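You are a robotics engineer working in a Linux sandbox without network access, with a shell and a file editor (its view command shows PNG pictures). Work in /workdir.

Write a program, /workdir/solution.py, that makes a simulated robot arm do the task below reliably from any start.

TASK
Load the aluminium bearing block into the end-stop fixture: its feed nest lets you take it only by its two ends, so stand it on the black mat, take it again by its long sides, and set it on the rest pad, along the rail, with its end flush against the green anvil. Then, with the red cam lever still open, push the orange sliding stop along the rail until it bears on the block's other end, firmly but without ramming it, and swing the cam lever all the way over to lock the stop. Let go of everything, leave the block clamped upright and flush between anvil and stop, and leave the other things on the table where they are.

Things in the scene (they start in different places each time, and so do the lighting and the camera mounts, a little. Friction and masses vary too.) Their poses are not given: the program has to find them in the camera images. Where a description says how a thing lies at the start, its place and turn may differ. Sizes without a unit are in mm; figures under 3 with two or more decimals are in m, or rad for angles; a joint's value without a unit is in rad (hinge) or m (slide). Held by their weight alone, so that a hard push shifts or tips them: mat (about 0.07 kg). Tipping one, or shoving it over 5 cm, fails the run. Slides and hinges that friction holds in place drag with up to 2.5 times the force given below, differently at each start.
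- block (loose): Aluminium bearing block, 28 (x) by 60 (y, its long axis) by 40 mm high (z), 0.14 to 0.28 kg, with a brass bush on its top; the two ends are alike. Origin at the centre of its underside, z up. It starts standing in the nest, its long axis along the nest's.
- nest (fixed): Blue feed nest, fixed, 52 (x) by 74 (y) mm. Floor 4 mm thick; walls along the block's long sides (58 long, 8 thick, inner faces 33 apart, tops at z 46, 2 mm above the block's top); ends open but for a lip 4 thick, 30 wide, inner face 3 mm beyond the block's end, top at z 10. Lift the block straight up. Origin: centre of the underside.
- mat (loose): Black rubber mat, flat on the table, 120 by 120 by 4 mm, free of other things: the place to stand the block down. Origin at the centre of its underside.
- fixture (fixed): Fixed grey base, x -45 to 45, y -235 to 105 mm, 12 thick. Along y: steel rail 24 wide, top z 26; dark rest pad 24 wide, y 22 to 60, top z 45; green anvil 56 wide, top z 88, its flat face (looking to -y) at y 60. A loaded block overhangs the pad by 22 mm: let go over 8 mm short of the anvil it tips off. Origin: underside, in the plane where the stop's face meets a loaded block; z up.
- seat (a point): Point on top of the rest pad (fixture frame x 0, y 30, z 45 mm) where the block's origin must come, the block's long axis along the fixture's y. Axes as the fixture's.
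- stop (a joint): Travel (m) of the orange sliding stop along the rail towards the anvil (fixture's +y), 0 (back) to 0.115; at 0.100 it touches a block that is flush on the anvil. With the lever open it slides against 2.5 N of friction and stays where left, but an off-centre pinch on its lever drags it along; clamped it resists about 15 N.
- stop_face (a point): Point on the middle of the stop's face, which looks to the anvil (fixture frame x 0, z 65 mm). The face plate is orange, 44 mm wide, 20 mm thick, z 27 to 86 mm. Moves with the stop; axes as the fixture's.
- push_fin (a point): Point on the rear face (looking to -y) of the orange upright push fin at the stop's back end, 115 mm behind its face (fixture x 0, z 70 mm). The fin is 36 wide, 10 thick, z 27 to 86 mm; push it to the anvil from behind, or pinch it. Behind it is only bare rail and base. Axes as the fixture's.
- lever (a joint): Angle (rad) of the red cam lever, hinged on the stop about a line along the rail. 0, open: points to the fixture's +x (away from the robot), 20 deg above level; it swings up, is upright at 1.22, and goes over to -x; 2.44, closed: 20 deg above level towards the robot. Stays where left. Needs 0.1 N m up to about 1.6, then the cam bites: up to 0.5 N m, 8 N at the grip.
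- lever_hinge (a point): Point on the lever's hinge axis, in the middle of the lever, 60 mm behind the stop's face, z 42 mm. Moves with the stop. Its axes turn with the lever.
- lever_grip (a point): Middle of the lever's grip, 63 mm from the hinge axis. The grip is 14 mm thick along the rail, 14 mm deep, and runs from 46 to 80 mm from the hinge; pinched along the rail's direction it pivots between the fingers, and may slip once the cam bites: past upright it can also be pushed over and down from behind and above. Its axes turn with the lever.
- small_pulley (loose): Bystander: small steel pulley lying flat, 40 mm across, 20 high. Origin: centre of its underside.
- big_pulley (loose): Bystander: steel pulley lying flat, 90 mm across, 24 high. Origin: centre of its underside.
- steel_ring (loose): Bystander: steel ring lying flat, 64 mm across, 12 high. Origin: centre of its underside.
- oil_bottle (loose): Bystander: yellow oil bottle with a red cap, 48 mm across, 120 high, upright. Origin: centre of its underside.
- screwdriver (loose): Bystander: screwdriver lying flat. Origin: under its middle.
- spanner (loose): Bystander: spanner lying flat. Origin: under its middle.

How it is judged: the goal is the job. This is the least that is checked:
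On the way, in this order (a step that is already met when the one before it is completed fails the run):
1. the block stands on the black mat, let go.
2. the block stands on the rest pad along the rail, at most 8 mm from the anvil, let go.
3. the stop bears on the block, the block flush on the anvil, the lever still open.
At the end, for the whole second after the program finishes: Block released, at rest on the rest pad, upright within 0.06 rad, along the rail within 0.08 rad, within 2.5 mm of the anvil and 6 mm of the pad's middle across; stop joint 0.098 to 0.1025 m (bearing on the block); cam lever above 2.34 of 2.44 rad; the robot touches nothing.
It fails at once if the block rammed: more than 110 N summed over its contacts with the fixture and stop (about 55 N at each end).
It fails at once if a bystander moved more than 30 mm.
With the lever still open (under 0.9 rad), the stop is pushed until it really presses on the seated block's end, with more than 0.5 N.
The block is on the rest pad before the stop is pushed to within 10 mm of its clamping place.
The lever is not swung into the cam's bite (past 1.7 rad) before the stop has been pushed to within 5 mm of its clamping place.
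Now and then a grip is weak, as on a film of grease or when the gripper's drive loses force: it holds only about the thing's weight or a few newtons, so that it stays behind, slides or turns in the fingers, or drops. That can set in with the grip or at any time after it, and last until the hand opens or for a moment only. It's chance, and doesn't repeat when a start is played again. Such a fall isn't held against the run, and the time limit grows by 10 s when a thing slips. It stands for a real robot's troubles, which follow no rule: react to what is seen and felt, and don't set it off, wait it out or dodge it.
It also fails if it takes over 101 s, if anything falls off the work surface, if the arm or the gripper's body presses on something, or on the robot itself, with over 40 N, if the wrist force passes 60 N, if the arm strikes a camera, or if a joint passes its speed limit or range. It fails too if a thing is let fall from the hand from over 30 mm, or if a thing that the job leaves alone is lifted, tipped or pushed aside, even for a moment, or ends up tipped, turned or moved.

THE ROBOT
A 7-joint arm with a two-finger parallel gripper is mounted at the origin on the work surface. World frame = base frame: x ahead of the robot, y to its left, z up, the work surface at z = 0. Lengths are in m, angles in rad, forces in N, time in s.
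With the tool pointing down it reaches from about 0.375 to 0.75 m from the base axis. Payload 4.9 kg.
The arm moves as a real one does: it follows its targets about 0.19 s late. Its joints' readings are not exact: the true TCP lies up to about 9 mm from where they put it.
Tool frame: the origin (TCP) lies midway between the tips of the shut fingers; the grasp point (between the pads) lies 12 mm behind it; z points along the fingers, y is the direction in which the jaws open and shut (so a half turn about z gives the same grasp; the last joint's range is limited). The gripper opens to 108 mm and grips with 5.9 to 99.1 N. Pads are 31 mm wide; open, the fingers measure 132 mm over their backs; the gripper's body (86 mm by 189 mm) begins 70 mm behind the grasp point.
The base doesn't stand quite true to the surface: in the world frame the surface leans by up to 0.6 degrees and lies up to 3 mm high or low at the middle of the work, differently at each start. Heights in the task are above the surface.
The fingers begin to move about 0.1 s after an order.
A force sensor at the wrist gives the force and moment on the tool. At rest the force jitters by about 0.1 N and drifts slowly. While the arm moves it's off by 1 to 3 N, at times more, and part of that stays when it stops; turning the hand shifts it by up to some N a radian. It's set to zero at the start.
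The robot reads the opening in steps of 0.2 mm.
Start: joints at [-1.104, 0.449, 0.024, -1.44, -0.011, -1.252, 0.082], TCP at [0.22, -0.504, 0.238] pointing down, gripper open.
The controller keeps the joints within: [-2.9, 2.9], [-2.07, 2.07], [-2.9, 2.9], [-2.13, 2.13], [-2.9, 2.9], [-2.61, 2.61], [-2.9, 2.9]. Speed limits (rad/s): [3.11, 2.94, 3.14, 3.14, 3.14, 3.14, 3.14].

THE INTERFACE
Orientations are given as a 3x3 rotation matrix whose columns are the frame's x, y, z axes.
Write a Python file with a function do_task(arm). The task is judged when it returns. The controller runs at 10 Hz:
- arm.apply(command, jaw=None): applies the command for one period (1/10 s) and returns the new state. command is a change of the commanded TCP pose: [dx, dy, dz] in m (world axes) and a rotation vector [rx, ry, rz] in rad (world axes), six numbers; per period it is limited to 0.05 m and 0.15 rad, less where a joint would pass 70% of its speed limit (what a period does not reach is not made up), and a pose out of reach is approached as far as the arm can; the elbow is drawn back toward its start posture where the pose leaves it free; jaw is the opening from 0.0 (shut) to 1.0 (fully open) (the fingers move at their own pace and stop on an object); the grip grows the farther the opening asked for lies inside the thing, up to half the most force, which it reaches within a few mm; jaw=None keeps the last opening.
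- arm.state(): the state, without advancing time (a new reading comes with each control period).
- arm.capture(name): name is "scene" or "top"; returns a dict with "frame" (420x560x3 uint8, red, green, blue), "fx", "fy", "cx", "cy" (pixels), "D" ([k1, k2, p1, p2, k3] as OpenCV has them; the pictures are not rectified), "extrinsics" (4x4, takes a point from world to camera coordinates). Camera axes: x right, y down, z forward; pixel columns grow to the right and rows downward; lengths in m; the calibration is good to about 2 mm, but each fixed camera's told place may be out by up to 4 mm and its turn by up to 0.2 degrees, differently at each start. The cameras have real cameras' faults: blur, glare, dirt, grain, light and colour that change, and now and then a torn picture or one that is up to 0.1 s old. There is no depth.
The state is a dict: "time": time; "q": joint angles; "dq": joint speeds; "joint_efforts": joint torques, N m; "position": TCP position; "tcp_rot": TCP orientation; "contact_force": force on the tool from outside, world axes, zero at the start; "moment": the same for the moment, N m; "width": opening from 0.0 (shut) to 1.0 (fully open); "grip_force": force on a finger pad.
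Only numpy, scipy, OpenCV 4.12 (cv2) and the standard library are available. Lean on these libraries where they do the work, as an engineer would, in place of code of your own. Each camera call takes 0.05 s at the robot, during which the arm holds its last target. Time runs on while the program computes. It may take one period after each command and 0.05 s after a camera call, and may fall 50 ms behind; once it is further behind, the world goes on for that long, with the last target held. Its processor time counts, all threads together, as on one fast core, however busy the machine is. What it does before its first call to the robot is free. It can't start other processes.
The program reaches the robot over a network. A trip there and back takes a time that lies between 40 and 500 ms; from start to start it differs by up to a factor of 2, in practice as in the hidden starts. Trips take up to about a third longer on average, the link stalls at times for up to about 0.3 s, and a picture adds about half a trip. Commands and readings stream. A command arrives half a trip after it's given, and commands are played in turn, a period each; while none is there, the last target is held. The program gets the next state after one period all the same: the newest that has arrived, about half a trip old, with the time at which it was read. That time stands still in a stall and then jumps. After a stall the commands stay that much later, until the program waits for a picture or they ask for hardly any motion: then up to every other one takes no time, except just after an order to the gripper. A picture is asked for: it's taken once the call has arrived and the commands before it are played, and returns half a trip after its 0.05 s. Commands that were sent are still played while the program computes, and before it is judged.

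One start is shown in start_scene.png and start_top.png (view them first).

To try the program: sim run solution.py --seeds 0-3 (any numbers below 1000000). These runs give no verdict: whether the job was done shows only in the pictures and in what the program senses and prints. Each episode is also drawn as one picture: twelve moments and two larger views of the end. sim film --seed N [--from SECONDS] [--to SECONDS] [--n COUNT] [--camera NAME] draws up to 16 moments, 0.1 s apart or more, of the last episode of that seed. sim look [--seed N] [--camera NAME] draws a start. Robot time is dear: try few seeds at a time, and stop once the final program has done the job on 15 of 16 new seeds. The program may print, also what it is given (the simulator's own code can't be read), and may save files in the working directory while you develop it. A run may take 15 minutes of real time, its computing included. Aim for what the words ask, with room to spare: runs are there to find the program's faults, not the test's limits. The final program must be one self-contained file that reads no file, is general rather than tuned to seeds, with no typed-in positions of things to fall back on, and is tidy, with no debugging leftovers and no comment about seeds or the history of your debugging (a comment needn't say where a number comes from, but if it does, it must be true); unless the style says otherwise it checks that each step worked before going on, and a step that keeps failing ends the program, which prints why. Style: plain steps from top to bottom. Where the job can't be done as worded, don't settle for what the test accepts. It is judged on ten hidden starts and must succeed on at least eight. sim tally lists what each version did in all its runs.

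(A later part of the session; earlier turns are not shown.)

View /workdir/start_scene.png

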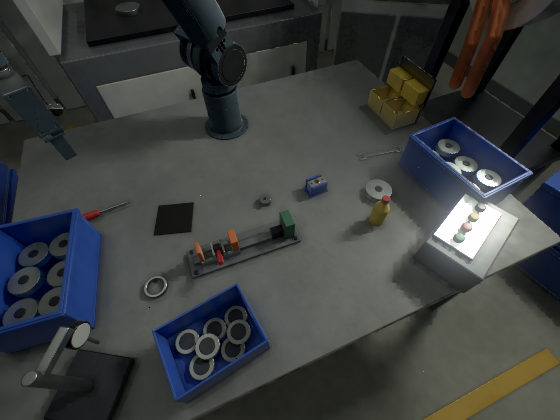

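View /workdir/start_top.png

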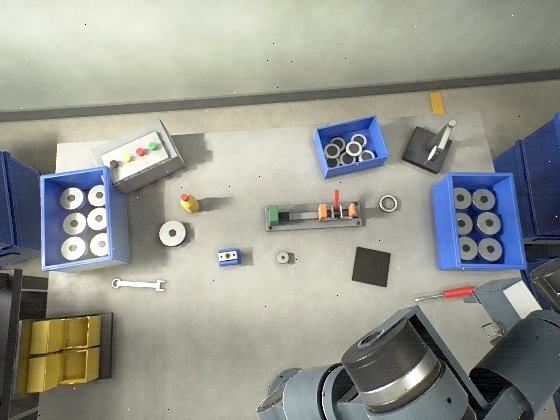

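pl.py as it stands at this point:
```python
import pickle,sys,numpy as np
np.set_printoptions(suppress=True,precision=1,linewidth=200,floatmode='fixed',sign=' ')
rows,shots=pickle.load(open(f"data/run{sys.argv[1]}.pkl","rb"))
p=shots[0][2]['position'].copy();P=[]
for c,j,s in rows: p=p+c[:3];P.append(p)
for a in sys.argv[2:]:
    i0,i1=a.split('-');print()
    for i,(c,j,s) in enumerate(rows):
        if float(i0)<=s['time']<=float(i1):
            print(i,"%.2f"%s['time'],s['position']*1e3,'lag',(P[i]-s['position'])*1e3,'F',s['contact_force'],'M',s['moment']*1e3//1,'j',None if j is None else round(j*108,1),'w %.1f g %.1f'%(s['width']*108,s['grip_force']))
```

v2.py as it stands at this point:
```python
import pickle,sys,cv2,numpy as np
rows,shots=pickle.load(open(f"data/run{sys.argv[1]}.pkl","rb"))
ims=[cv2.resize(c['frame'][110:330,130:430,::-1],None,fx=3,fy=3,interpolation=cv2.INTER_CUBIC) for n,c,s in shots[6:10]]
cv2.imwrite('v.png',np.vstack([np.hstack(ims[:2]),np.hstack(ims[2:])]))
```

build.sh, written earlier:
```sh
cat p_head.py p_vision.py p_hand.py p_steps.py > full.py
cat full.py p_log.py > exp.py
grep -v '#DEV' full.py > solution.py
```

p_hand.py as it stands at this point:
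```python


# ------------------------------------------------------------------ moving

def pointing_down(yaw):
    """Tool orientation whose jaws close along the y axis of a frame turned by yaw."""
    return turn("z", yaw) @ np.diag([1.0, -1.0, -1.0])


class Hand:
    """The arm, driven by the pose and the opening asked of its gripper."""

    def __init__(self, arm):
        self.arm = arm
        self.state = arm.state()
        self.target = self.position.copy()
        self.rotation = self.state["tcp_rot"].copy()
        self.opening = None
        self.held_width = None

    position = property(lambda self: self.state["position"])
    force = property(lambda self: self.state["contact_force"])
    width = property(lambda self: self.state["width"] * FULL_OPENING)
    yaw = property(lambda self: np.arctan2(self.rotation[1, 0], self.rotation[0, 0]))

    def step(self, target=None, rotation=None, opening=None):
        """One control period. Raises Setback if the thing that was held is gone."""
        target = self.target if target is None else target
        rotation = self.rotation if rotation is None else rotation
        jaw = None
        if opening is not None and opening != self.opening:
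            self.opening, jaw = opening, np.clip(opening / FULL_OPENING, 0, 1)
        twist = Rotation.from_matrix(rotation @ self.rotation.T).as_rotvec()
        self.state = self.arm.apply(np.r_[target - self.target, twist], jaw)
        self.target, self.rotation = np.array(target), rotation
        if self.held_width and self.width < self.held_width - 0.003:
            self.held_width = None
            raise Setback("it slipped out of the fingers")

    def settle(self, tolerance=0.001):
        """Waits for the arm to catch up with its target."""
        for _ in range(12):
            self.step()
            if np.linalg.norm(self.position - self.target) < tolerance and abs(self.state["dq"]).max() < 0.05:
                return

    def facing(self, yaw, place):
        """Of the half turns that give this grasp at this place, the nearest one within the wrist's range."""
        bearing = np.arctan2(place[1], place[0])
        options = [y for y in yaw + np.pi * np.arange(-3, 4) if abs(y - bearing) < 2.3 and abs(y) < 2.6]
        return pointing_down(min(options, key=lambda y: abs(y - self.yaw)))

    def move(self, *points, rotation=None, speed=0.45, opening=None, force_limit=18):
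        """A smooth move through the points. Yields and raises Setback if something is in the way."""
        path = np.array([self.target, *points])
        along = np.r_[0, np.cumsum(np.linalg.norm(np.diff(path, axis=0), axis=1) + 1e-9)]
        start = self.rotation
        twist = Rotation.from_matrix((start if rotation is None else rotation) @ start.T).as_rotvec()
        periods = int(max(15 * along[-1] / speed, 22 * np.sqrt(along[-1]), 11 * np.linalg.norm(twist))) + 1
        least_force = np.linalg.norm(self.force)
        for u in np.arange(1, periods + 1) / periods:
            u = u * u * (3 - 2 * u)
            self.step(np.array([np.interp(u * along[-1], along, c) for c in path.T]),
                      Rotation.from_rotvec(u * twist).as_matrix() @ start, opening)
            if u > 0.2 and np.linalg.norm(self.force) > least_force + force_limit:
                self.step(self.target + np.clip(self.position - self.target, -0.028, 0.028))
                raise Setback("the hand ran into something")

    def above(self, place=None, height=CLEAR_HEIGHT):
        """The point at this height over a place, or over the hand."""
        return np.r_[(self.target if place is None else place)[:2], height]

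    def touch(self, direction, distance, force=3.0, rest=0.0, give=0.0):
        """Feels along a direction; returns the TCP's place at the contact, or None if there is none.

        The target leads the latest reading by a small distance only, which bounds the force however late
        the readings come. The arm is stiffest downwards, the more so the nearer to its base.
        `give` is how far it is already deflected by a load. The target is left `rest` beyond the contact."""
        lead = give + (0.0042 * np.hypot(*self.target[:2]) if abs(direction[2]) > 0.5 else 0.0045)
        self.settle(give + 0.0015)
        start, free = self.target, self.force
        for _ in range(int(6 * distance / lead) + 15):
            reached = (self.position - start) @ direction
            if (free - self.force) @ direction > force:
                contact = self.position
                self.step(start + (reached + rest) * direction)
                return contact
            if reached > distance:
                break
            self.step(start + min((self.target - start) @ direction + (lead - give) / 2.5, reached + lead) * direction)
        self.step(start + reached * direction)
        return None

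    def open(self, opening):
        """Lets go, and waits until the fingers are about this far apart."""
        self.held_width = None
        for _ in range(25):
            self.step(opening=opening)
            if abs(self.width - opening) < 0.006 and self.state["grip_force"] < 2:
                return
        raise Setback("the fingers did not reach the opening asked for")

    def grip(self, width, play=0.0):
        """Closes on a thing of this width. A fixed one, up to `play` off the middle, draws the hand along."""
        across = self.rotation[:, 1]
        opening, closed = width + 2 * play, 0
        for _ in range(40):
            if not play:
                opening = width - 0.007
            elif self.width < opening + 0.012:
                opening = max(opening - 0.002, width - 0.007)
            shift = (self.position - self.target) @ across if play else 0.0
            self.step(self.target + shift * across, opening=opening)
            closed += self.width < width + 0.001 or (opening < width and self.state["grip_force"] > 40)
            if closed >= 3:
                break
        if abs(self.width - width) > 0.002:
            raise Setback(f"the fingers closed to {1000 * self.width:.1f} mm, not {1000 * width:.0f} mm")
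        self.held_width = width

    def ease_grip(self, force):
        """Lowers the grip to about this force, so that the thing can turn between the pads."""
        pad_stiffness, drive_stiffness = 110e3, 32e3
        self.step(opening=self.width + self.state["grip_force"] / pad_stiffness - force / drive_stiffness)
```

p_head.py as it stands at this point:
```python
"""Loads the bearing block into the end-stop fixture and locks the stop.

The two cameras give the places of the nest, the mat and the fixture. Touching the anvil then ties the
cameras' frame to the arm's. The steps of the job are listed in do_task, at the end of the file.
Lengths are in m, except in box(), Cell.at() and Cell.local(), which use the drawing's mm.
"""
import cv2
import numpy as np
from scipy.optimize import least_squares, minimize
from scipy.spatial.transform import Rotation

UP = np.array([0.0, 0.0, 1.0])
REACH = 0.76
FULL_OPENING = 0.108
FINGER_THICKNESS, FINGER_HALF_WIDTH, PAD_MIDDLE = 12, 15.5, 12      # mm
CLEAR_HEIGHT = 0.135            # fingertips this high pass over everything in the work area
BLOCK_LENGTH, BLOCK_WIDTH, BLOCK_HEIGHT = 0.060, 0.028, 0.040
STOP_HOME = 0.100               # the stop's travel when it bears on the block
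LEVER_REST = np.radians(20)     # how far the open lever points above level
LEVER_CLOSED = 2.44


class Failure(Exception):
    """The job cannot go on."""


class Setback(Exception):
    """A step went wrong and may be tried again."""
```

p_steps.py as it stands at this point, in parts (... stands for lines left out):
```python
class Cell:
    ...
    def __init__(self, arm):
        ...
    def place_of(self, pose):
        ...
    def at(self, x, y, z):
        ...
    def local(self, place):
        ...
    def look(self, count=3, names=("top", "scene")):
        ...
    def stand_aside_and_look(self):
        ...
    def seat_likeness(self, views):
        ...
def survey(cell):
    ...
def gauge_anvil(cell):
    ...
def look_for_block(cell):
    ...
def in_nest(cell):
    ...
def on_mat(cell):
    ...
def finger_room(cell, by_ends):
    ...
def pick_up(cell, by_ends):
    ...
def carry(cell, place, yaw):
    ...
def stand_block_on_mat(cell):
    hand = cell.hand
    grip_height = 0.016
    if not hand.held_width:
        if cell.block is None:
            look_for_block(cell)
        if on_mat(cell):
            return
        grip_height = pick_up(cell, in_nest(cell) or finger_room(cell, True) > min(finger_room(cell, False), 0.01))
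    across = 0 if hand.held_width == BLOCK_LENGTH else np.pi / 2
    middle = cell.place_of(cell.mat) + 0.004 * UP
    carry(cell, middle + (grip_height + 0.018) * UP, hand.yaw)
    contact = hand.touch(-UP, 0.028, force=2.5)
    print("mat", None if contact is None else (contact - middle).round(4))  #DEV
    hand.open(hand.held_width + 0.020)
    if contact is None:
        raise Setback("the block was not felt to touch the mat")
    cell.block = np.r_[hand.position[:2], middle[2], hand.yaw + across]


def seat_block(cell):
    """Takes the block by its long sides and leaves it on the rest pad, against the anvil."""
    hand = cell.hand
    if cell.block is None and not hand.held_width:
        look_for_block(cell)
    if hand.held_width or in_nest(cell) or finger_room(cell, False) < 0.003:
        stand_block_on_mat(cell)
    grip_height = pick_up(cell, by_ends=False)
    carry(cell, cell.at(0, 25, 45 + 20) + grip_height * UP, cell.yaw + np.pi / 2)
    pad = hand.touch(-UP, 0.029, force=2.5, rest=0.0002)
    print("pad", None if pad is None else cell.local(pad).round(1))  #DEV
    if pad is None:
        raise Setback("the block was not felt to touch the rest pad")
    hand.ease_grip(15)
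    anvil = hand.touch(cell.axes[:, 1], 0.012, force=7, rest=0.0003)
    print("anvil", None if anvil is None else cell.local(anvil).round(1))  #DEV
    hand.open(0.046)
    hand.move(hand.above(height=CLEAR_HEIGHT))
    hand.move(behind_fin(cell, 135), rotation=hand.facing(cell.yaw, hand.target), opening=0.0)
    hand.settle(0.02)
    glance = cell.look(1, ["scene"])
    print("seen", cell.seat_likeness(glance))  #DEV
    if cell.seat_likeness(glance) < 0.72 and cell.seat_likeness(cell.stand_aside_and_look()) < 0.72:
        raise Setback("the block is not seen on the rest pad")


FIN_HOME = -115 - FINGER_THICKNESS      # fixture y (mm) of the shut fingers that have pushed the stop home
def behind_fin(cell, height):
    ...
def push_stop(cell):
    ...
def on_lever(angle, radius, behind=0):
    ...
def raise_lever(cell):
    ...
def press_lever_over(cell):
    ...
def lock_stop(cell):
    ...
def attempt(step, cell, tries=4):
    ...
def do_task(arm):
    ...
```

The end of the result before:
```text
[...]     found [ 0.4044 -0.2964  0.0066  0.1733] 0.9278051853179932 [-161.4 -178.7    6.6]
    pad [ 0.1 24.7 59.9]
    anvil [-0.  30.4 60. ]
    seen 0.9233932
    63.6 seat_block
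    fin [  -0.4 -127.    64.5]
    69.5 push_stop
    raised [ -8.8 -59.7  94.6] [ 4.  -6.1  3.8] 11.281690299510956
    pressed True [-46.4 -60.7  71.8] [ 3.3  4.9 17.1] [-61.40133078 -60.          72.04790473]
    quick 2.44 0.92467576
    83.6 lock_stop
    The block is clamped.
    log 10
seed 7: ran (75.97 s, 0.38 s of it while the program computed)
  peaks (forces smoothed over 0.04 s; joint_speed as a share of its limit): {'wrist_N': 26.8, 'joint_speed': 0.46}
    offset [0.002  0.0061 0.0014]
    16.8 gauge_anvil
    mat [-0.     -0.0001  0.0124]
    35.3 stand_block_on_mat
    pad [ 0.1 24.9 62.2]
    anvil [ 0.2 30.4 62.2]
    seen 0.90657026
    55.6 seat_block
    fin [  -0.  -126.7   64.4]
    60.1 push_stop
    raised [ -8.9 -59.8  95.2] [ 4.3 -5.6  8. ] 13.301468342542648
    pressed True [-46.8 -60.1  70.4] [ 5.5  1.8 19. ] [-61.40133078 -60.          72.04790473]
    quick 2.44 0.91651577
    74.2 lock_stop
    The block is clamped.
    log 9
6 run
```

```bash
cd /workdir; python3 pl.py 8 22.5-25.5 | cut -c1-150; python3 pl.py 10 38.5-41.3 | cut -c1-150; cat > an.py <<'E'
import pickle,sys,numpy as np
np.set_printoptions(suppress=True,precision=1)
for k in sys.argv[1:]:
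    rows,shots=pickle.load(open(f"data/run{k}.pkl","rb"))
    S=[r[2] for r in rows]
    i=next(i for i,s in enumerate(S) if s['grip_force']>20 and abs(s['width']*108-60)<1.5)
    print(k,'nest drag',(S[i+2]['position']-S[i-7]['position'])*1e3,'peakF',max(np.linalg.norm(s['contact_force']) for s in S[i-7:i+20]).round(1),'maxq',np.abs([s['q'] for s in S]).max(0), 'maxstall %.2f'%np.diff([s['time'] for s in S]).max())
E
python3 an.py 3 4 5 6 7 8 9 10
```

```text

207 22.56 [ 436.7 -199.8   20.5] lag [ 0.3 -0.1 -0.7] F [ 0.1 -0.4  0.2] M [-3.0 -5.0  8.0] j 76.0 w 92.0 g 0.0
208 22.68 [ 436.5 -199.7   20.2] lag [ 0.5 -0.2 -0.5] F [-0.3 -0.2  0.2] M [ 11.0   7.0   3.0] j None w 92.0 g 0.0
209 22.78 [ 436.7 -199.8   20.2] lag [ 0.2 -0.1 -0.5] F [-0.1 -0.2  0.3] M [15.0 -1.0 -2.0] j None w 89.9 g 0.0
210 22.86 [ 436.8 -199.8   20.2] lag [ 0.1 -0.0 -0.4] F [ 0.1  0.0  0.1] M [  4.0   7.0  10.0] j None w 81.9 g 0.0
211 22.98 [ 436.9 -199.9   20.1] lag [-0.0  0.0 -0.4] F [-0.3 -0.2  0.2] M [ 7.0  2.0  4.0] j 74.0 w 76.4 g 0.0
212 23.02 [ 437.0 -199.9   20.1] lag [-0.1  0.0 -0.4] F [ 0.1 -0.3 -0.0] M [ 8.0  5.0  5.0] j 72.0 w 76.2 g 0.0
213 23.17 [ 437.1 -200.0   20.1] lag [-0.2  0.1 -0.4] F [-0.1 -0.5  0.0] M [ 7.0  4.0  4.0] j 70.0 w 75.4 g 0.0
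214 23.25 [ 437.1 -200.0   20.1] lag [-0.2  0.1 -0.4] F [-0.0 -0.4  0.3] M [ 1.0 -1.0  2.0] j 68.0 w 74.3 g 0.0
215 23.38 [ 437.0 -200.0   20.1] lag [-0.1  0.0 -0.4] F [-0.2 -0.3  0.2] M [ 7.0  3.0 -1.0] j 66.0 w 71.4 g 0.0
216 23.48 [ 437.0 -200.0   20.1] lag [-0.1  0.0 -0.4] F [-0.1 -0.3  0.1] M [-4.0  3.0  0.0] j 64.0 w 69.5 g 0.0
217 23.57 [ 436.9 -200.0   20.1] lag [-0.0  0.0 -0.4] F [-0.1 -0.4  0.3] M [-6.0 -3.0 14.0] j 62.0 w 67.8 g 0.0
218 23.68 [ 436.9 -200.0   20.1] lag [-0.0  0.0 -0.4] F [-0.1 -0.4  0.0] M [-2.0  0.0  2.0] j 60.0 w 65.5 g 0.0
219 23.75 [ 436.9 -200.0   20.1] lag [-0.0  0.0 -0.4] F [-0.1 -0.4 -0.0] M [ 4.0 -6.0  2.0] j 58.0 w 64.4 g 0.0
220 23.88 [ 436.8 -200.1   20.1] lag [ 0.1  0.1 -0.4] F [-0.2 -0.5 -0.0] M [-53.0  30.0  10.0] j 56.0 w 61.5 g 0.1
221 23.98 [ 436.7 -200.4   20.2] lag [ 0.1  0.2 -0.4] F [-1.5 -3.8 -0.6] M [-637.0  220.0   70.0] j 54.0 w 60.0 g 49.4
222 24.07 [ 436.7 -200.4   20.1] lag [ 0.1  0.0 -0.4] F [-0.9 -2.4 -0.4] M [-385.0  128.0   44.0] j 53.0 w 60.0 g 49.5
223 24.18 [ 436.8 -200.4   20.2] lag [-0.0 -0.1 -0.4] F [-0.7 -2.1  0.5] M [-284.0  122.0   36.0] j None w 60.3 g 20.9
224 24.27 [ 436.8 -200.3   20.2] lag [-0.0 -0.1  1.6] F [-1.2 -2.4  0.3] M [-385.0  172.0   41.0] j None w 60.3 g 4.0
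225 24.38 [ 436.8 -200.4   20.1] lag [-0.0 -0.1  6.9] F [-1.0 -1.8  0.1] M [-284.0  142.0   36.0] j None w 60.3 g 3.8
226 24.48 [ 436.7 -200.4   20.2] lag [ 0.0 -0.1 14.6] F [-0.4 -1.8 -0.6] M [-252.0   45.0   22.0] j None w 60.3 g 3.8
227 24.58 [ 436.2 -200.2   21.0] lag [ 0.5 -0.3 22.9] F [-0.5 -1.6 -0.9] M [-213.0   49.0   31.0] j None w 60.3 g 3.8
228 24.68 [ 436.0 -200.1   24.8] lag [ 0.7 -0.3 28.8] F [ 0.0 -0.9 -1.4] M [-152.0   44.0   17.0] j None w 60.3 g 3.8
229 24.78 [ 436.4 -200.3   31.6] lag [ 0.3 -0.2 31.2] F [ 0.1 -0.3 -1.0] M [-79.0  26.0   6.0] j None w 60.3 g 3.8
230 24.88 [ 436.7 -200.5   40.1] lag [-0.0  0.1 30.3] F [-2.1 -6.3  0.6] M [-1051.0   368.0    68.0] j None w 57.7 g 1.9
231 24.98 [ 437.0 -200.5   48.6] lag [-0.2  0.1 27.2] F [ 0.1 -0.5  0.5] M [ 6.0 -2.0  2.0] j None w 53.7 g 0.0
232 25.08 [ 437.2 -200.4   58.4] lag [-0.5 -0.1 21.8] F [ 0.4 -0.3 -0.1] M [-21.0 -15.0  -9.0] j None w 53.1 g 0.0
233 25.18 [ 437.2 -200.4   66.4] lag [-0.5 -0.0 24.7] F [ 0.6 -0.8  0.4] M [-9.0  1.0  1.0] j None w 53.1 g 0.0
234 25.28 [ 437.1 -200.4   72.7] lag [-0.4 -0.1 32.7] F [-0.1 -0.5 -0.0] M [-11.0   8.0  12.0] j None w 52.9 g 0.0
235 25.38 [ 436.7 -200.2   78.3] lag [ 0.1 -0.2 41.4] F [-0.2 -0.3 -0.3] M [-14.0  -4.0  11.0] j None w 52.9 g 0.0
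236 25.48 [ 436.3 -200.2   85.9] lag [ 0.4 -0.3 44.7] F [ 0.2 -0.3 -0.6] M [  3.0   8.0  11.0] j None w 52.9 g 0.0

366 38.52 [ 408.8 -290.6   40.6] lag [ -0.1   0.2 -22.4] F [-0.3 -0.0 -0.1] M [ 18.0  13.0 -10.0] j None w 60.0 g 0.0
367 38.62 [ 408.6 -290.5   33.7] lag [  0.1   0.2 -15.5] F [-0.2 -0.2  0.2] M [ 5.0  1.0 -1.0] j None w 60.0 g 0.0
368 38.70 [ 408.5 -290.5   28.1] lag [ 0.2  0.1 -9.9] F [ 0.3 -0.2  0.3] M [15.0  8.0 -7.0] j None w 60.0 g 0.0
369 38.80 [ 408.4 -290.5   22.9] lag [ 0.3  0.1 -4.7] F [-0.2  0.4 -0.1] M [ 5.0  8.0  3.0] j None w 60.0 g 0.0
370 38.93 [ 408.5 -290.5   19.5] lag [ 0.2  0.1 -1.3] F [ 0.1  0.3 -0.2] M [22.0 14.0 -2.0] j None w 60.0 g 0.0
371 39.02 [ 408.6 -290.6   18.8] lag [ 0.1  0.2 -0.6] F [-0.0  0.1  0.3] M [  7.0   5.0 -12.0] j None w 60.0 g 0.0
372 39.13 [ 408.5 -290.5   18.2] lag [ 0.2  0.1  0.1] F [-0.2  0.4  0.0] M [11.0 15.0 -7.0] j 21.0 w 60.0 g 0.0
373 39.22 [ 408.5 -290.4   18.0] lag [ 0.2  0.1  0.2] F [ 0.1  0.2  0.2] M [ 13.0   2.0   6.0] j None w 60.0 g 0.0
374 39.33 [ 408.6 -290.5   18.2] lag [ 0.0  0.1  0.1] F [-0.1  0.2 -0.1] M [  5.0  12.0   2.0] j None w 60.0 g 0.0
375 39.42 [ 408.7 -290.5   18.3] lag [-0.0  0.2 -0.1] F [-0.3  0.1  0.3] M [  7.0  12.0   1.0] j None w 57.1 g 0.0
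376 39.53 [ 408.7 -290.6   18.4] lag [-0.0  0.2 -0.1] F [-0.0  0.2  0.1] M [  6.0  20.0   1.0] j None w 43.5 g 0.0
377 39.63 [ 408.5 -290.6   18.4] lag [ 0.1  0.2 -0.1] F [-2.8 -0.5  1.8] M [-128.0  595.0   -4.0] j None w 30.4 g 1.3
378 39.72 [ 408.4 -290.6   18.4] lag [ 0.3  0.2 -0.1] F [-1.3  0.1  0.1] M [-49.0 281.0   7.0] j None w 27.9 g 49.5
379 39.83 [ 408.4 -290.6   18.4] lag [ 0.3  0.2 -0.1] F [-1.7 -0.4  1.2] M [-75.0 398.0  -6.0] j None w 27.9 g 49.5
380 39.93 [ 408.4 -290.6   18.4] lag [ 0.3  0.2 -0.1] F [-2.2 -0.1  1.4] M [-82.0 467.0   3.0] j None w 28.1 g 13.3
381 40.02 [ 408.4 -290.6   18.4] lag [ 0.2  0.2  1.6] F [-2.4 -0.5  1.4] M [-88.0 520.0   4.0] j None w 28.1 g 13.0
382 40.12 [ 408.4 -290.6   18.4] lag [ 0.2  0.2  6.2] F [-2.5 -0.4  1.4] M [-100.0  592.0   -1.0] j None w 28.1 g 13.0
383 40.23 [ 408.4 -290.6   18.4] lag [  0.2   0.2  13.0] F [-2.9 -0.6  1.3] M [-129.0  649.0    1.0] j None w 28.1 g 13.0
384 40.31 [ 408.9 -290.5   18.5] lag [-0.2  0.1 21.2] F [-1.1  0.1 -1.2] M [-11.0 227.0   1.0] j None w 28.1 g 13.0
385 40.42 [ 409.1 -290.4   20.4] lag [-0.5  0.0 28.3] F [ 0.6 -0.1 -1.5] M [  25.0 -194.0   -8.0] j None w 28.1 g 13.0
386 40.52 [ 408.6 -290.0   24.0] lag [ 0.1 -0.3 33.8] F [ 0.9  0.1 -1.9] M [ 17.0 -94.0  -8.0] j None w 28.1 g 13.0
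387 40.62 [ 408.6 -290.2   30.9] lag [ 0.1 -0.1 35.1] F [ 0.6  0.5 -1.4] M [ 32.0 -62.0   3.0] j None w 28.1 g 13.0
388 40.71 [ 408.7 -290.4   37.5] lag [-0.0  0.1 35.4] F [-0.2 -0.3 -1.4] M [ 14.0 -21.0   6.0] j None w 27.9 g 13.0
389 40.75 [ 408.7 -290.5   41.0] lag [-0.1  0.1 36.5] F [-0.5  0.2 -1.9] M [ 6.0 -2.0 16.0] j None w 27.9 g 13.0
390 40.93 [ 409.1 -290.7   57.1] lag [-0.4  0.4 22.2] F [-0.1 -0.2  0.1] M [10.0 -5.0  3.0] j None w 21.2 g 0.0
391 41.03 [ 409.0 -290.7   65.0] lag [-0.4  0.3 18.3] F [ 0.4  0.3 -0.5] M [  4.0 -10.0  -4.0] j None w 21.0 g 0.0
392 41.12 [ 409.0 -290.7   71.1] lag [-0.4  0.3 22.6] F [-0.2  0.3 -0.4] M [ 6.0 -7.0 -2.0] j None w 21.0 g 0.0
393 41.22 [ 409.0 -290.7   75.4] lag [-0.3  0.3 31.7] F [ 0.4 -0.0  0.1] M [ -5.0 -10.0   0.0] j None w 21.0 g 0.0
3 nest drag [ 0.3 -0.2  0. ] peakF 5.2 maxq [1.1 0.9 0.4 1.9 0.3 1.3 2.2] maxstall 0.62
4 nest drag [-0.1 -0.3 -0. ] peakF 2.9 maxq [1.1 0.8 0.5 2.  0.4 1.3 2.1] maxstall 0.66
5 nest drag [ 0.5 -2.5  0.1] peakF 12.9 maxq [1.1 0.9 0.4 1.8 0.3 1.3 2. ] maxstall 0.32
6 nest drag [-0.1 -0.3 -0. ] peakF 3.5 maxq [1.1 0.9 0.4 2.  0.3 1.3 2. ] maxstall 0.52
7 nest drag [-0.2 -0.3 -0. ] peakF 2.5 maxq [1.1 0.9 0.4 1.9 0.3 1.3 2.1] maxstall 0.36
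8 nest drag [-0.4 -0.4  0. ] peakF 6.7 maxq [1.1 0.7 0.3 2.1 0.2 1.3 2.1] maxstall 2.45
9 nest drag [-0.  0.  0.] peakF 2.3 maxq [1.1 0.8 0.4 2.  0.3 1.3 1.9] maxstall 0.46
10 nest drag [-0.3  1.4 -0.1] peakF 7.8 maxq [1.1 0.8 0.4 2.  0.3 1.3 1.5] maxstall 2.40
```

```bash
cd /workdir; python3 - <<'E'
import pickle,numpy as np
A=np.array([[np.hypot(*r[2]['position'][:2]),r[2]['position'][2],r[2]['q'][3]] for k in range(3,11) for r in pickle.load(open(f"data/run{k}.pkl","rb"))[0]])
print(A[np.argsort(A[:,2])[:200:20]].round(3), A[A[:,0].argmax()])
s=open('p_hand.py').read()
s=s.replace('''        least_force = np.linalg.norm(self.force)
''','''        least_radius = min(INNER_REACH, *np.hypot(*path[[0, -1], :2].T))
        least_force = np.linalg.norm(self.force)
''').replace('''            self.step(np.array([np.interp(u * along[-1], along, c) for c in path.T]),
                      Rotation.from_rotvec(u * twist).as_matrix() @ start, opening)
''','''            point = np.array([np.interp(u * along[-1], along, c) for c in path.T])
            point[:2] *= max(1.0, least_radius / np.hypot(*point[:2]))
            self.step(point, Rotation.from_rotvec(u * twist).as_matrix() @ start, opening)
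''')
s=s.replace('''        """Waits for the arm to catch up with its target."""
''','''        """Waits for the arm to catch up with its target. What the controller left out of a move is asked again."""
''').replace('''abs(self.state["dq"]).max() < 0.05:
                return
''','''abs(self.state["dq"]).max() < 0.05:
                return
        shortfall = np.linalg.norm(self.position - self.target)
        if shortfall > 0.002 and abs(self.state["dq"]).max() < 0.02 and np.linalg.norm(self.force) < 5:
            print("resync", shortfall)  #DEV
            target, rotation = self.target, self.rotation
            self.target, self.rotation = self.position, self.state["tcp_rot"]
            self.move(target, rotation=rotation, speed=0.05)
''')
s=s.replace('''        across = self.rotation[:, 1]
''','''        across, wide = self.rotation[:, 1], self.opening
''').replace('''        if abs(self.width - width) > 0.002:
            raise Setback(f"the fingers closed to {1000 * self.width:.1f} mm,''','''        found = self.width
        if abs(found - width) > 0.002:
            self.open(wide)
            raise Setback(f"the fingers closed to {1000 * found:.1f} mm,''')
open('p_hand.py','w').write(s)
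s=open('p_head.py').read().replace("REACH = 0.76","INNER_REACH, REACH = 0.42, 0.76");open('p_head.py','w').write(s)
s=open('p_steps.py').read()
s=s.replace("(grip_height + 0.018)","(grip_height + 0.023)").replace("hand.touch(-UP, 0.028, force=2.5)","hand.touch(-UP, 0.033, force=2.5)")
s=s.replace('''    anvil = hand.touch(cell.axes[:, 1], 0.012, force=7, rest=0.0003)
    print("anvil", None if anvil is None else cell.local(anvil).round(1))  #DEV
''','''    for _ in range(2):
        anvil = hand.touch(cell.axes[:, 1], 0.037 - cell.local(hand.target)[1] / 1000, force=7, rest=0.0003)
        print("anvil", None if anvil is None else cell.local(anvil).round(1))  #DEV
        if anvil is None or cell.local(anvil)[1] > 28.5:
            break
''')
open('p_steps.py','w').write(s)
E
cat > p_inj.py <<'E'

_plain = do_task
def do_task(arm):
    class I:
        jaw=1.; n=0; left=0; todo=None; last=None
        def state(s): return arm.state()
        def capture(s,n):
            c=arm.capture(n)
            if s.todo is None:
                r=np.random.default_rng(int(abs(c['extrinsics'][0,3])*1e7)+SALT); s.todo={60:r.integers(*W60),28:r.integers(*W28)}; print(s.todo)
            return c
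        def apply(s,c,jaw=None):
            st=arm.state(); w=round(st['width']*108)
            if jaw is not None: s.jaw=jaw
            s.n = s.n+1 if st['grip_force']>20 and w in s.todo else 0
            if s.n and s.n==s.todo[w]:
                del s.todo[w]; s.left=4; jaw=st['width']+.0055; print("INJECT %.1f"%st['time'],st['position'].round(3))
            elif s.left:
                s.left-=1; jaw=None if s.left else s.jaw
            return arm.apply(c,jaw)
    _plain(I())
E
sh build.sh; (cat full.py; echo "SALT=0;W60=(14,36);W28=(14,32)"; cat p_inj.py p_log.py) > inj.py
cat > flt.sh <<'E'
grep -v -e '^    \(nest\|mat\|fixture\) \[ *0\.[0-9]* .*\] \[' -e drawn -e printed -e ' survey$' -e '^    \(seen\|quick\|fin\|offset\|raised\) '
E
sim run inj.py --seeds 11-14 | sh flt.sh
```

```text
[[ 0.427  0.064 -2.076]
 [ 0.427  0.064 -2.063]
 [ 0.427  0.059 -2.054]
 [ 0.412  0.077 -2.038]
 [ 0.425  0.024 -2.031]
 [ 0.425  0.027 -2.03 ]
 [ 0.425  0.037 -2.029]
 [ 0.425  0.032 -2.029]
 [ 0.427  0.022 -2.027]
 [ 0.427  0.026 -2.026]] [ 0.71380169  0.11743103 -1.00308409]
seed 11: stopped at 43.63 s: the arm or the gripper's body pressed on something with over 40 N (43.63 s, 1.12 s of it while the program computed)
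  peaks (forces smoothed over 0.04 s; joint_speed as a share of its limit): {'wrist_N': 46.49, 'joint_speed': 0.7}
    {60: np.int64(24), 28: np.int64(27)}
    18.5 gauge_anvil
    INJECT 26.3 [ 0.441 -0.071  0.074]
    27.1 s, stand_block_on_mat: it slipped out of the fingers
    found [ 0.4207 -0.1032  0.0078  2.2612] 0.8812471032142639 [-242.  -162.     7.8]
    29.7 stand_block_on_mat
    INJECT 39.3 [0.511 0.057 0.075]
    40.1 s, seat_block: it slipped out of the fingers
    Traceback (most recent call last):
      File "/workdir/inj.py", line 772, in do_task
        try: _do_task(l)
             ~~~~~~~~^^^
      File "/workdir/inj.py", line 759, in do_task
        _plain(I())
        ~~~~~~^^^^^
      File "/workdir/inj.py", line 731, in do_task
        attempt(seat_block, cell)
        ~~~~~~~^^^^^^^^^^^^^^^^^^
      File "/workdir/inj.py", line 717, in attempt
        step(cell)
        ~~~~^^^^^^
      File "/workdir/inj.py", line 590, in seat_block
        look_for_block(cell)
        ~~~~~~~~~~~~~~^^^^^^
      File "/workdir/inj.py", line 497, in look_for_block
        pose, score = find_block(cell.stand_aside_and_look(), (cell.last_held - cell.offset)[:2], (0.003, 0.013, 0.046))
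                                 ~~~~~~~~~~~~~~~~~~~~~~~~~^^
      File "/workdir/inj.py", line 448, in stand_aside_and_look
        hand.move(aside, rotation=hand.facing(hand.yaw, aside), speed=0.6)
        ~~~~~~~~~^^^^^^^^^^^^^^^^^^^^^^^^^^^^^^^^^^^^^^^^^^^^^^^^^^^^^^^^^
      File "/workdir/inj.py", line 346, in move
        self.step(self.target + np.clip(self.position - self.target, -0.028, 0.028))
        ~~~~~~~~~^^^^^^^^^^^^^^^^^^^^^^^^^^^^^^^^^^^^^^^^^^^^^^^^^^^^^^^^^^^^^^^^^^^
      File "/workdir/inj.py", line 306, in step
        self.state = self.arm.apply(np.r_[target - self.target, twist], jaw)
                     ~~~~~~~~~~~~~~^^^^^^^^^^^^^^^^^^^^^^^^^^^^^^^^^^^^^^^^^
      File "/workdir/inj.py", line 758, in apply
        return arm.apply(c,jaw)
               ~~~~~~~~~^^^^^^^
      File "/workdir/inj.py", line 768, in apply
        r=arm.apply(c,jaw); s.rows.append((np.array(c),jaw,r)); return r
    Over: ended
    
    log 13
seed 12: ran (51.13 s, 2.41 s of it while the program computed)
  peaks (forces smoothed over 0.04 s; joint_speed as a share of its limit): {'wrist_N': 22.22, 'joint_speed': 0.54}
    {60: np.int64(30), 28: np.int64(20)}
    17.8 gauge_anvil
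    INJECT 27.8 [0.444 0.124 0.078]
    28.6 s, stand_block_on_mat: it slipped out of the fingers
    found [0.4118 0.0366 0.0048 2.6115] 0.5470916032791138 [-226.9 -198.9    4.8]
    31.1 s, stand_block_on_mat: no upright block is seen near where it was lost
    found [ 0.3942  0.197  -0.0096  0.2427] 0.8509974479675293 [-260.8  -41.2   -9.6]
    40.2 s, stand_block_on_mat: the fingers closed to 63.8 mm, not 60 mm
    found [ 0.3935  0.1991 -0.0094  0.377 ] 0.8473635911941528 [-261.6  -39.1   -9.4]
    49.6 s, stand_block_on_mat: the fingers closed to 67.0 mm, not 60 mm
    Stopped: stand_block_on_mat failed 4 times.
    log 14
seed 13: ran (36.06 s, 2.53 s of it while the program computed)
  peaks (forces smoothed over 0.04 s; joint_speed as a share of its limit): {'wrist_N': 12.22, 'joint_speed': 0.51}
    {60: np.int64(26), 28: np.int64(17)}
    16.2 gauge_anvil
    INJECT 25.6 [ 0.511 -0.034  0.078]
    26.6 s, stand_block_on_mat: it slipped out of the fingers
    found [ 4.6780e-01 -5.0000e-04  1.7000e-03  2.0338e+00] 0.47704052925109863 [-165.   -41.8    1.7]
    29.1 s, stand_block_on_mat: no upright block is seen near where it was lost
    found [0.4309 0.1848 0.0452 0.3166] 0.4791030287742615 [-182.9  146.3   45.2]
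    29.1 s, stand_block_on_mat: no upright block is seen near where it was lost
    found [ 4.6780e-01 -5.0000e-04  1.9000e-03  2.0247e+00] 0.4793403148651123 [-165.   -41.8    1.9]
    29.1 s, stand_block_on_mat: no upright block is seen near where it was lost
    Stopped: stand_block_on_mat failed 4 times.
    log 12
seed 14: ran (39.0 s, 2.49 s of it while the program computed)
  peaks (forces smoothed over 0.04 s; joint_speed as a share of its limit): {'wrist_N': 19.53, 'joint_speed': 0.36}
    {60: np.int64(27), 28: np.int64(21)}
    16.4 gauge_anvil
    INJECT 26.7 [0.411 0.085 0.077]
    27.6 s, stand_block_on_mat: it slipped out of the fingers
    found [ 0.4154 -0.0191  0.0116  2.2116] 0.4795452952384949 [-174.    72.6   11.6]
    30.2 s, stand_block_on_mat: no upright block is seen near where it was lost
    found [ 0.4361 -0.0459  0.0222  1.4833] 0.5803275108337402 [-156.4   43.6   22.2]
    30.2 s, stand_block_on_mat: no upright block is seen near where it was lost
    found [ 0.4148 -0.0192  0.0112  2.2139] 0.4894193410873413 [-174.5   72.4   11.2]
    30.2 s, stand_block_on_mat: no upright block is seen near where it was lost
    Stopped: stand_block_on_mat failed 4 times.
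    log 11
4 run
```

```bash
cd /workdir; ls pics | tail -4; cat > v2.py <<'E'
import pickle,sys,cv2,numpy as np
out=[]
for k in sys.argv[1:]:
    k,i=k.split(':');i=int(i)
    rows,shots=pickle.load(open(f"data/run{k}.pkl","rb"))
    out.append(np.hstack([cv2.resize(c['frame'][y:y+140,130:430,::-1],None,fx=3,fy=3,interpolation=cv2.INTER_CUBIC) for (n,c,s),y in ((shots[i],190),(shots[i+3],140))]))
cv2.imwrite('v.png',np.vstack(out))
E
python3 v2.py 13:6 14:6 12:6 11:6; python3 - <<'E'
import pickle,numpy as np
np.set_printoptions(suppress=True,precision=2,linewidth=170)
rows,shots=pickle.load(open("data/run13.pkl","rb"))
for c,j,s in rows[-36::2]: print("%.1f"%s['time'],s['position'],s['q'],s['contact_force'])
E
```

View /workdir/v.png

```bash
cd /workdir; sim film --seed 11 --from 39 --to 43.6 --n 12
```

```text
look_4.png
look_5.png
look_6.png
look_7.png
40.1 [0.61 0.13 0.07] [ 0.19  0.73  0.14 -1.43 -0.11 -0.99  1.87] [0.39 0.43 0.18]
40.3 [0.63 0.13 0.07] [ 0.18  0.76  0.16 -1.36 -0.13 -1.03  1.82] [0.66 0.36 0.03]
40.5 [0.64 0.13 0.08] [ 0.17  0.77  0.17 -1.33 -0.13 -1.05  1.79] [ 0.4   0.46 -1.36]
40.7 [0.64 0.13 0.1 ] [ 0.17  0.75  0.17 -1.3  -0.13 -1.1   1.78] [-0.34  0.44 -0.31]
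40.9 [0.64 0.13 0.13] [ 0.17  0.72  0.16 -1.28 -0.12 -1.15  1.78] [-0.51  0.37  1.23]
41.1 [0.64 0.13 0.13] [ 0.18  0.72  0.16 -1.27 -0.11 -1.16  1.79] [-0.07 -0.39 -0.1 ]
41.3 [0.63 0.14 0.14] [ 0.2   0.71  0.14 -1.28 -0.1  -1.16  1.84] [-0.18 -0.33  0.12]
41.5 [0.62 0.14 0.14] [ 0.23  0.69  0.11 -1.3  -0.07 -1.16  1.94] [ 0.07  0.1  -0.25]
41.6 [0.6  0.15 0.15] [ 0.27  0.67  0.07 -1.33 -0.05 -1.15  2.08] [ 0.18 -0.82 -0.25]
41.9 [0.58 0.17 0.16] [ 0.34  0.63  0.01 -1.37 -0.01 -1.15  2.3 ] [-1.06 -0.79 -0.5 ]
42.1 [0.56 0.19 0.17] [ 0.41  0.6  -0.04 -1.4   0.02 -1.14  2.52] [0.08 1.22 0.45]
42.3 [0.53 0.21 0.18] [ 0.52  0.57 -0.13 -1.43  0.08 -1.15  2.77] [ 0.12  1.04 -0.64]
42.5 [0.5  0.22 0.19] [ 0.72  0.63 -0.42 -1.4   0.27 -1.19  2.87] [ 1.02  0.48 -0.71]
42.7 [0.48 0.22 0.19] [ 0.93  0.79 -0.84 -1.35  0.59 -1.3   2.89] [-0.96 -1.33 -0.29]
42.9 [0.45 0.23 0.2 ] [ 1.05  1.02 -1.27 -1.33  0.96 -1.51  2.89] [-0.9   1.3   0.21]
43.1 [0.43 0.24 0.21] [ 1.02  1.28 -1.71 -1.35  1.31 -1.83  2.89] [-1.47  1.54  0.97]
43.3 [0.42 0.23 0.23] [ 0.86  1.51 -2.15 -1.41  1.62 -2.21  2.89] [0.24 0.63 1.12]
43.5 [0.39 0.22 0.24] [ 0.68  1.63 -2.49 -1.54  1.75 -2.52  2.89] [-0.34 -0.25 -0.59]
```

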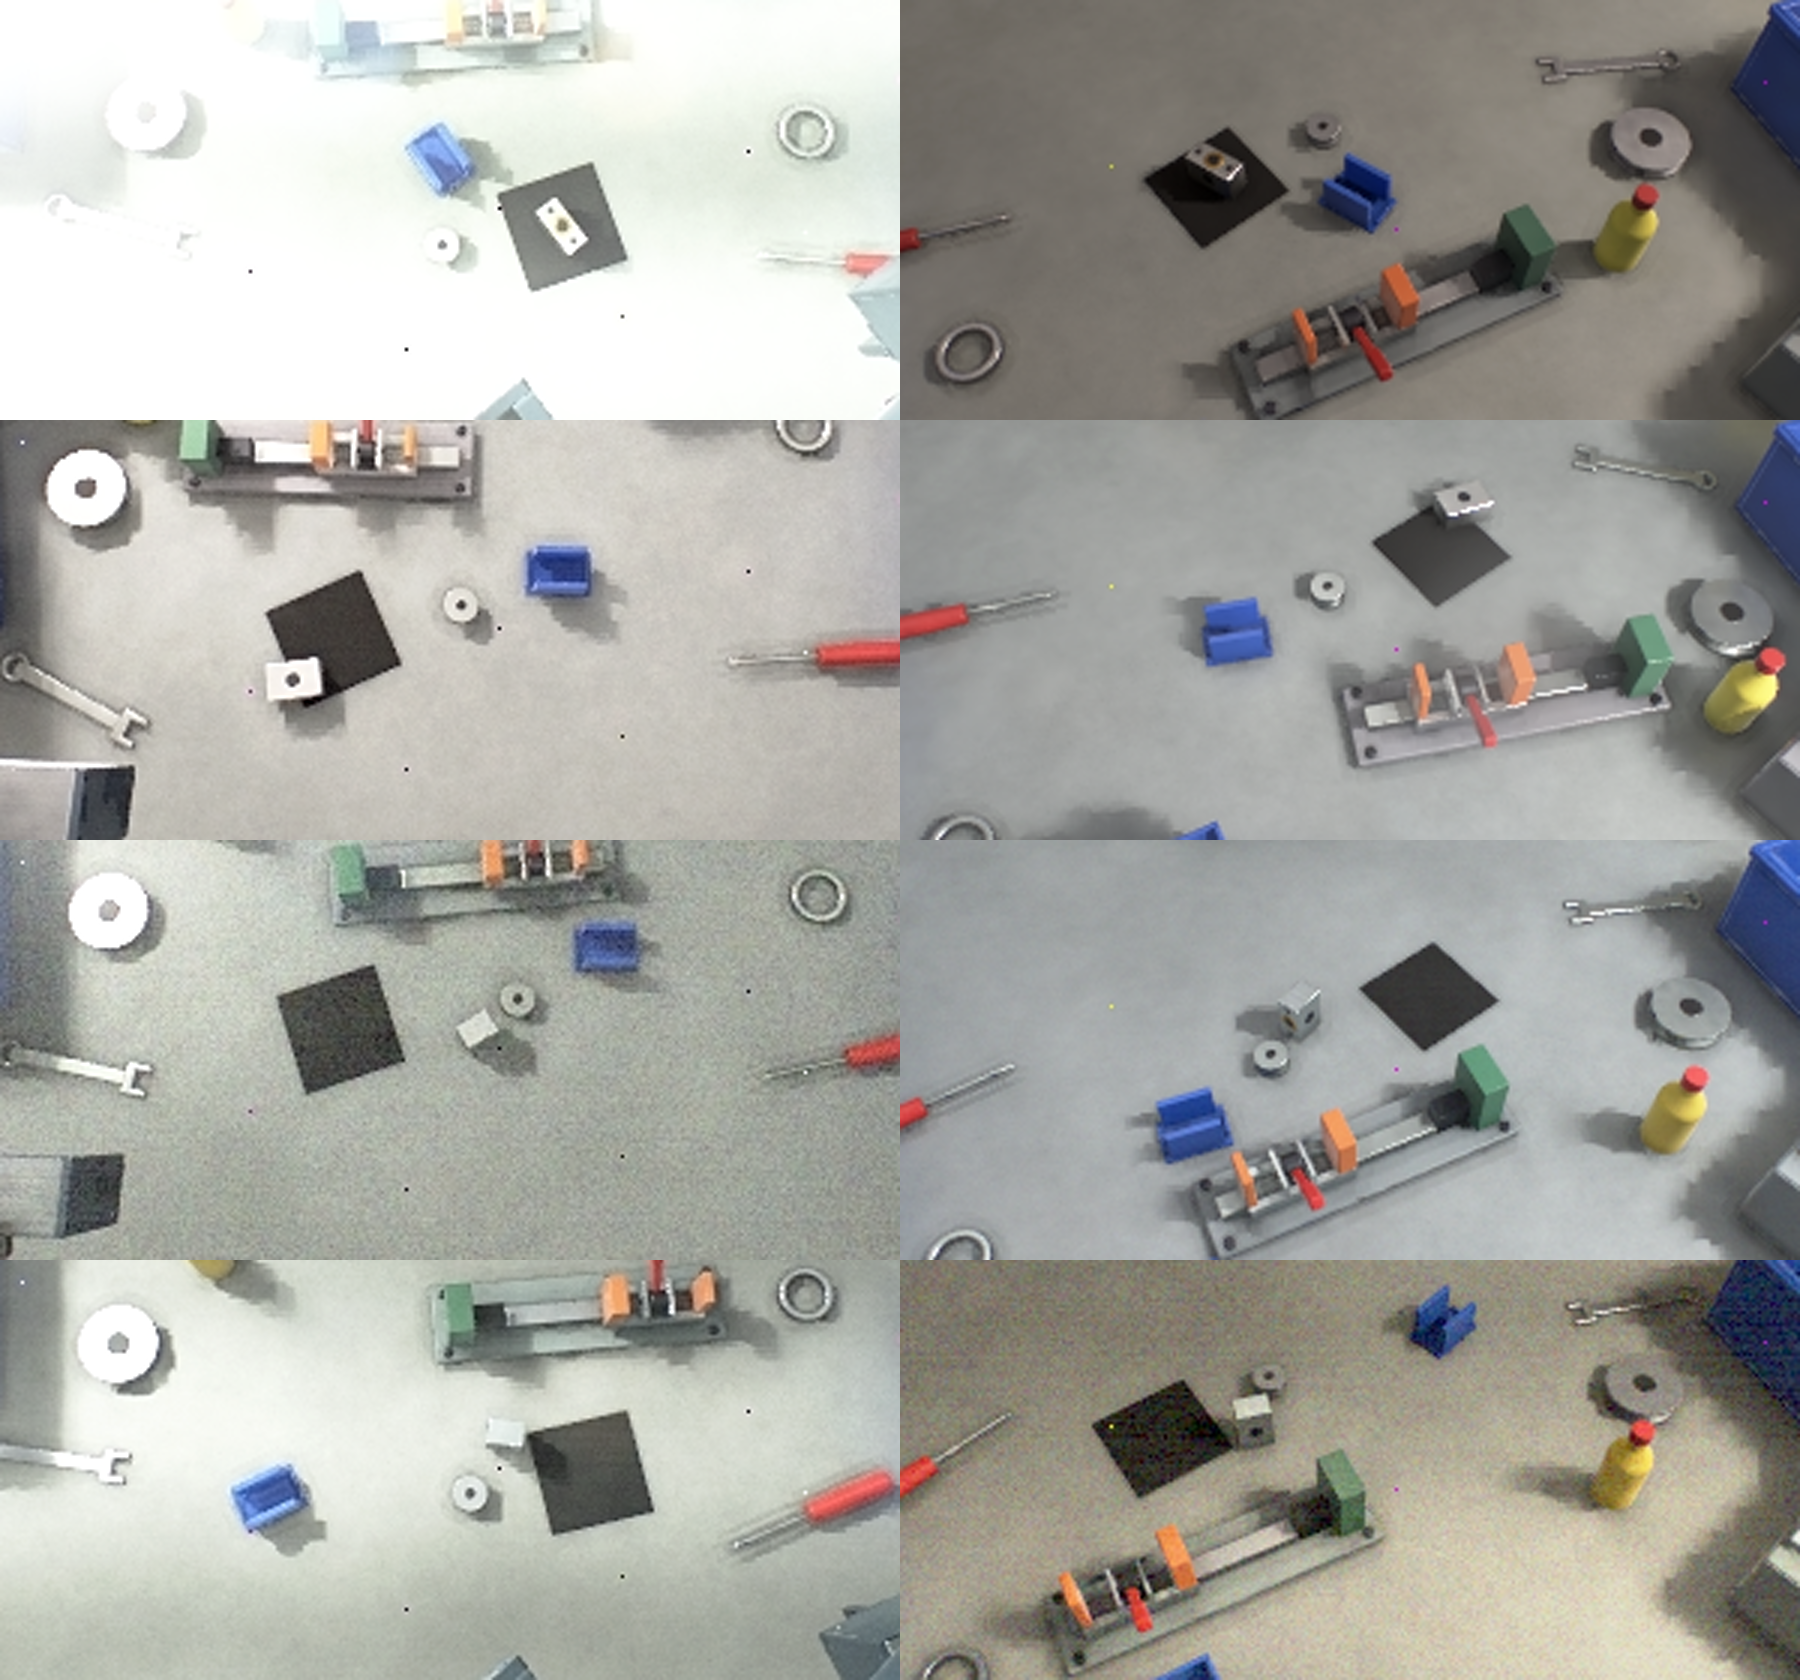

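```text
picture: /workdir/pics/part_0_11.png
```

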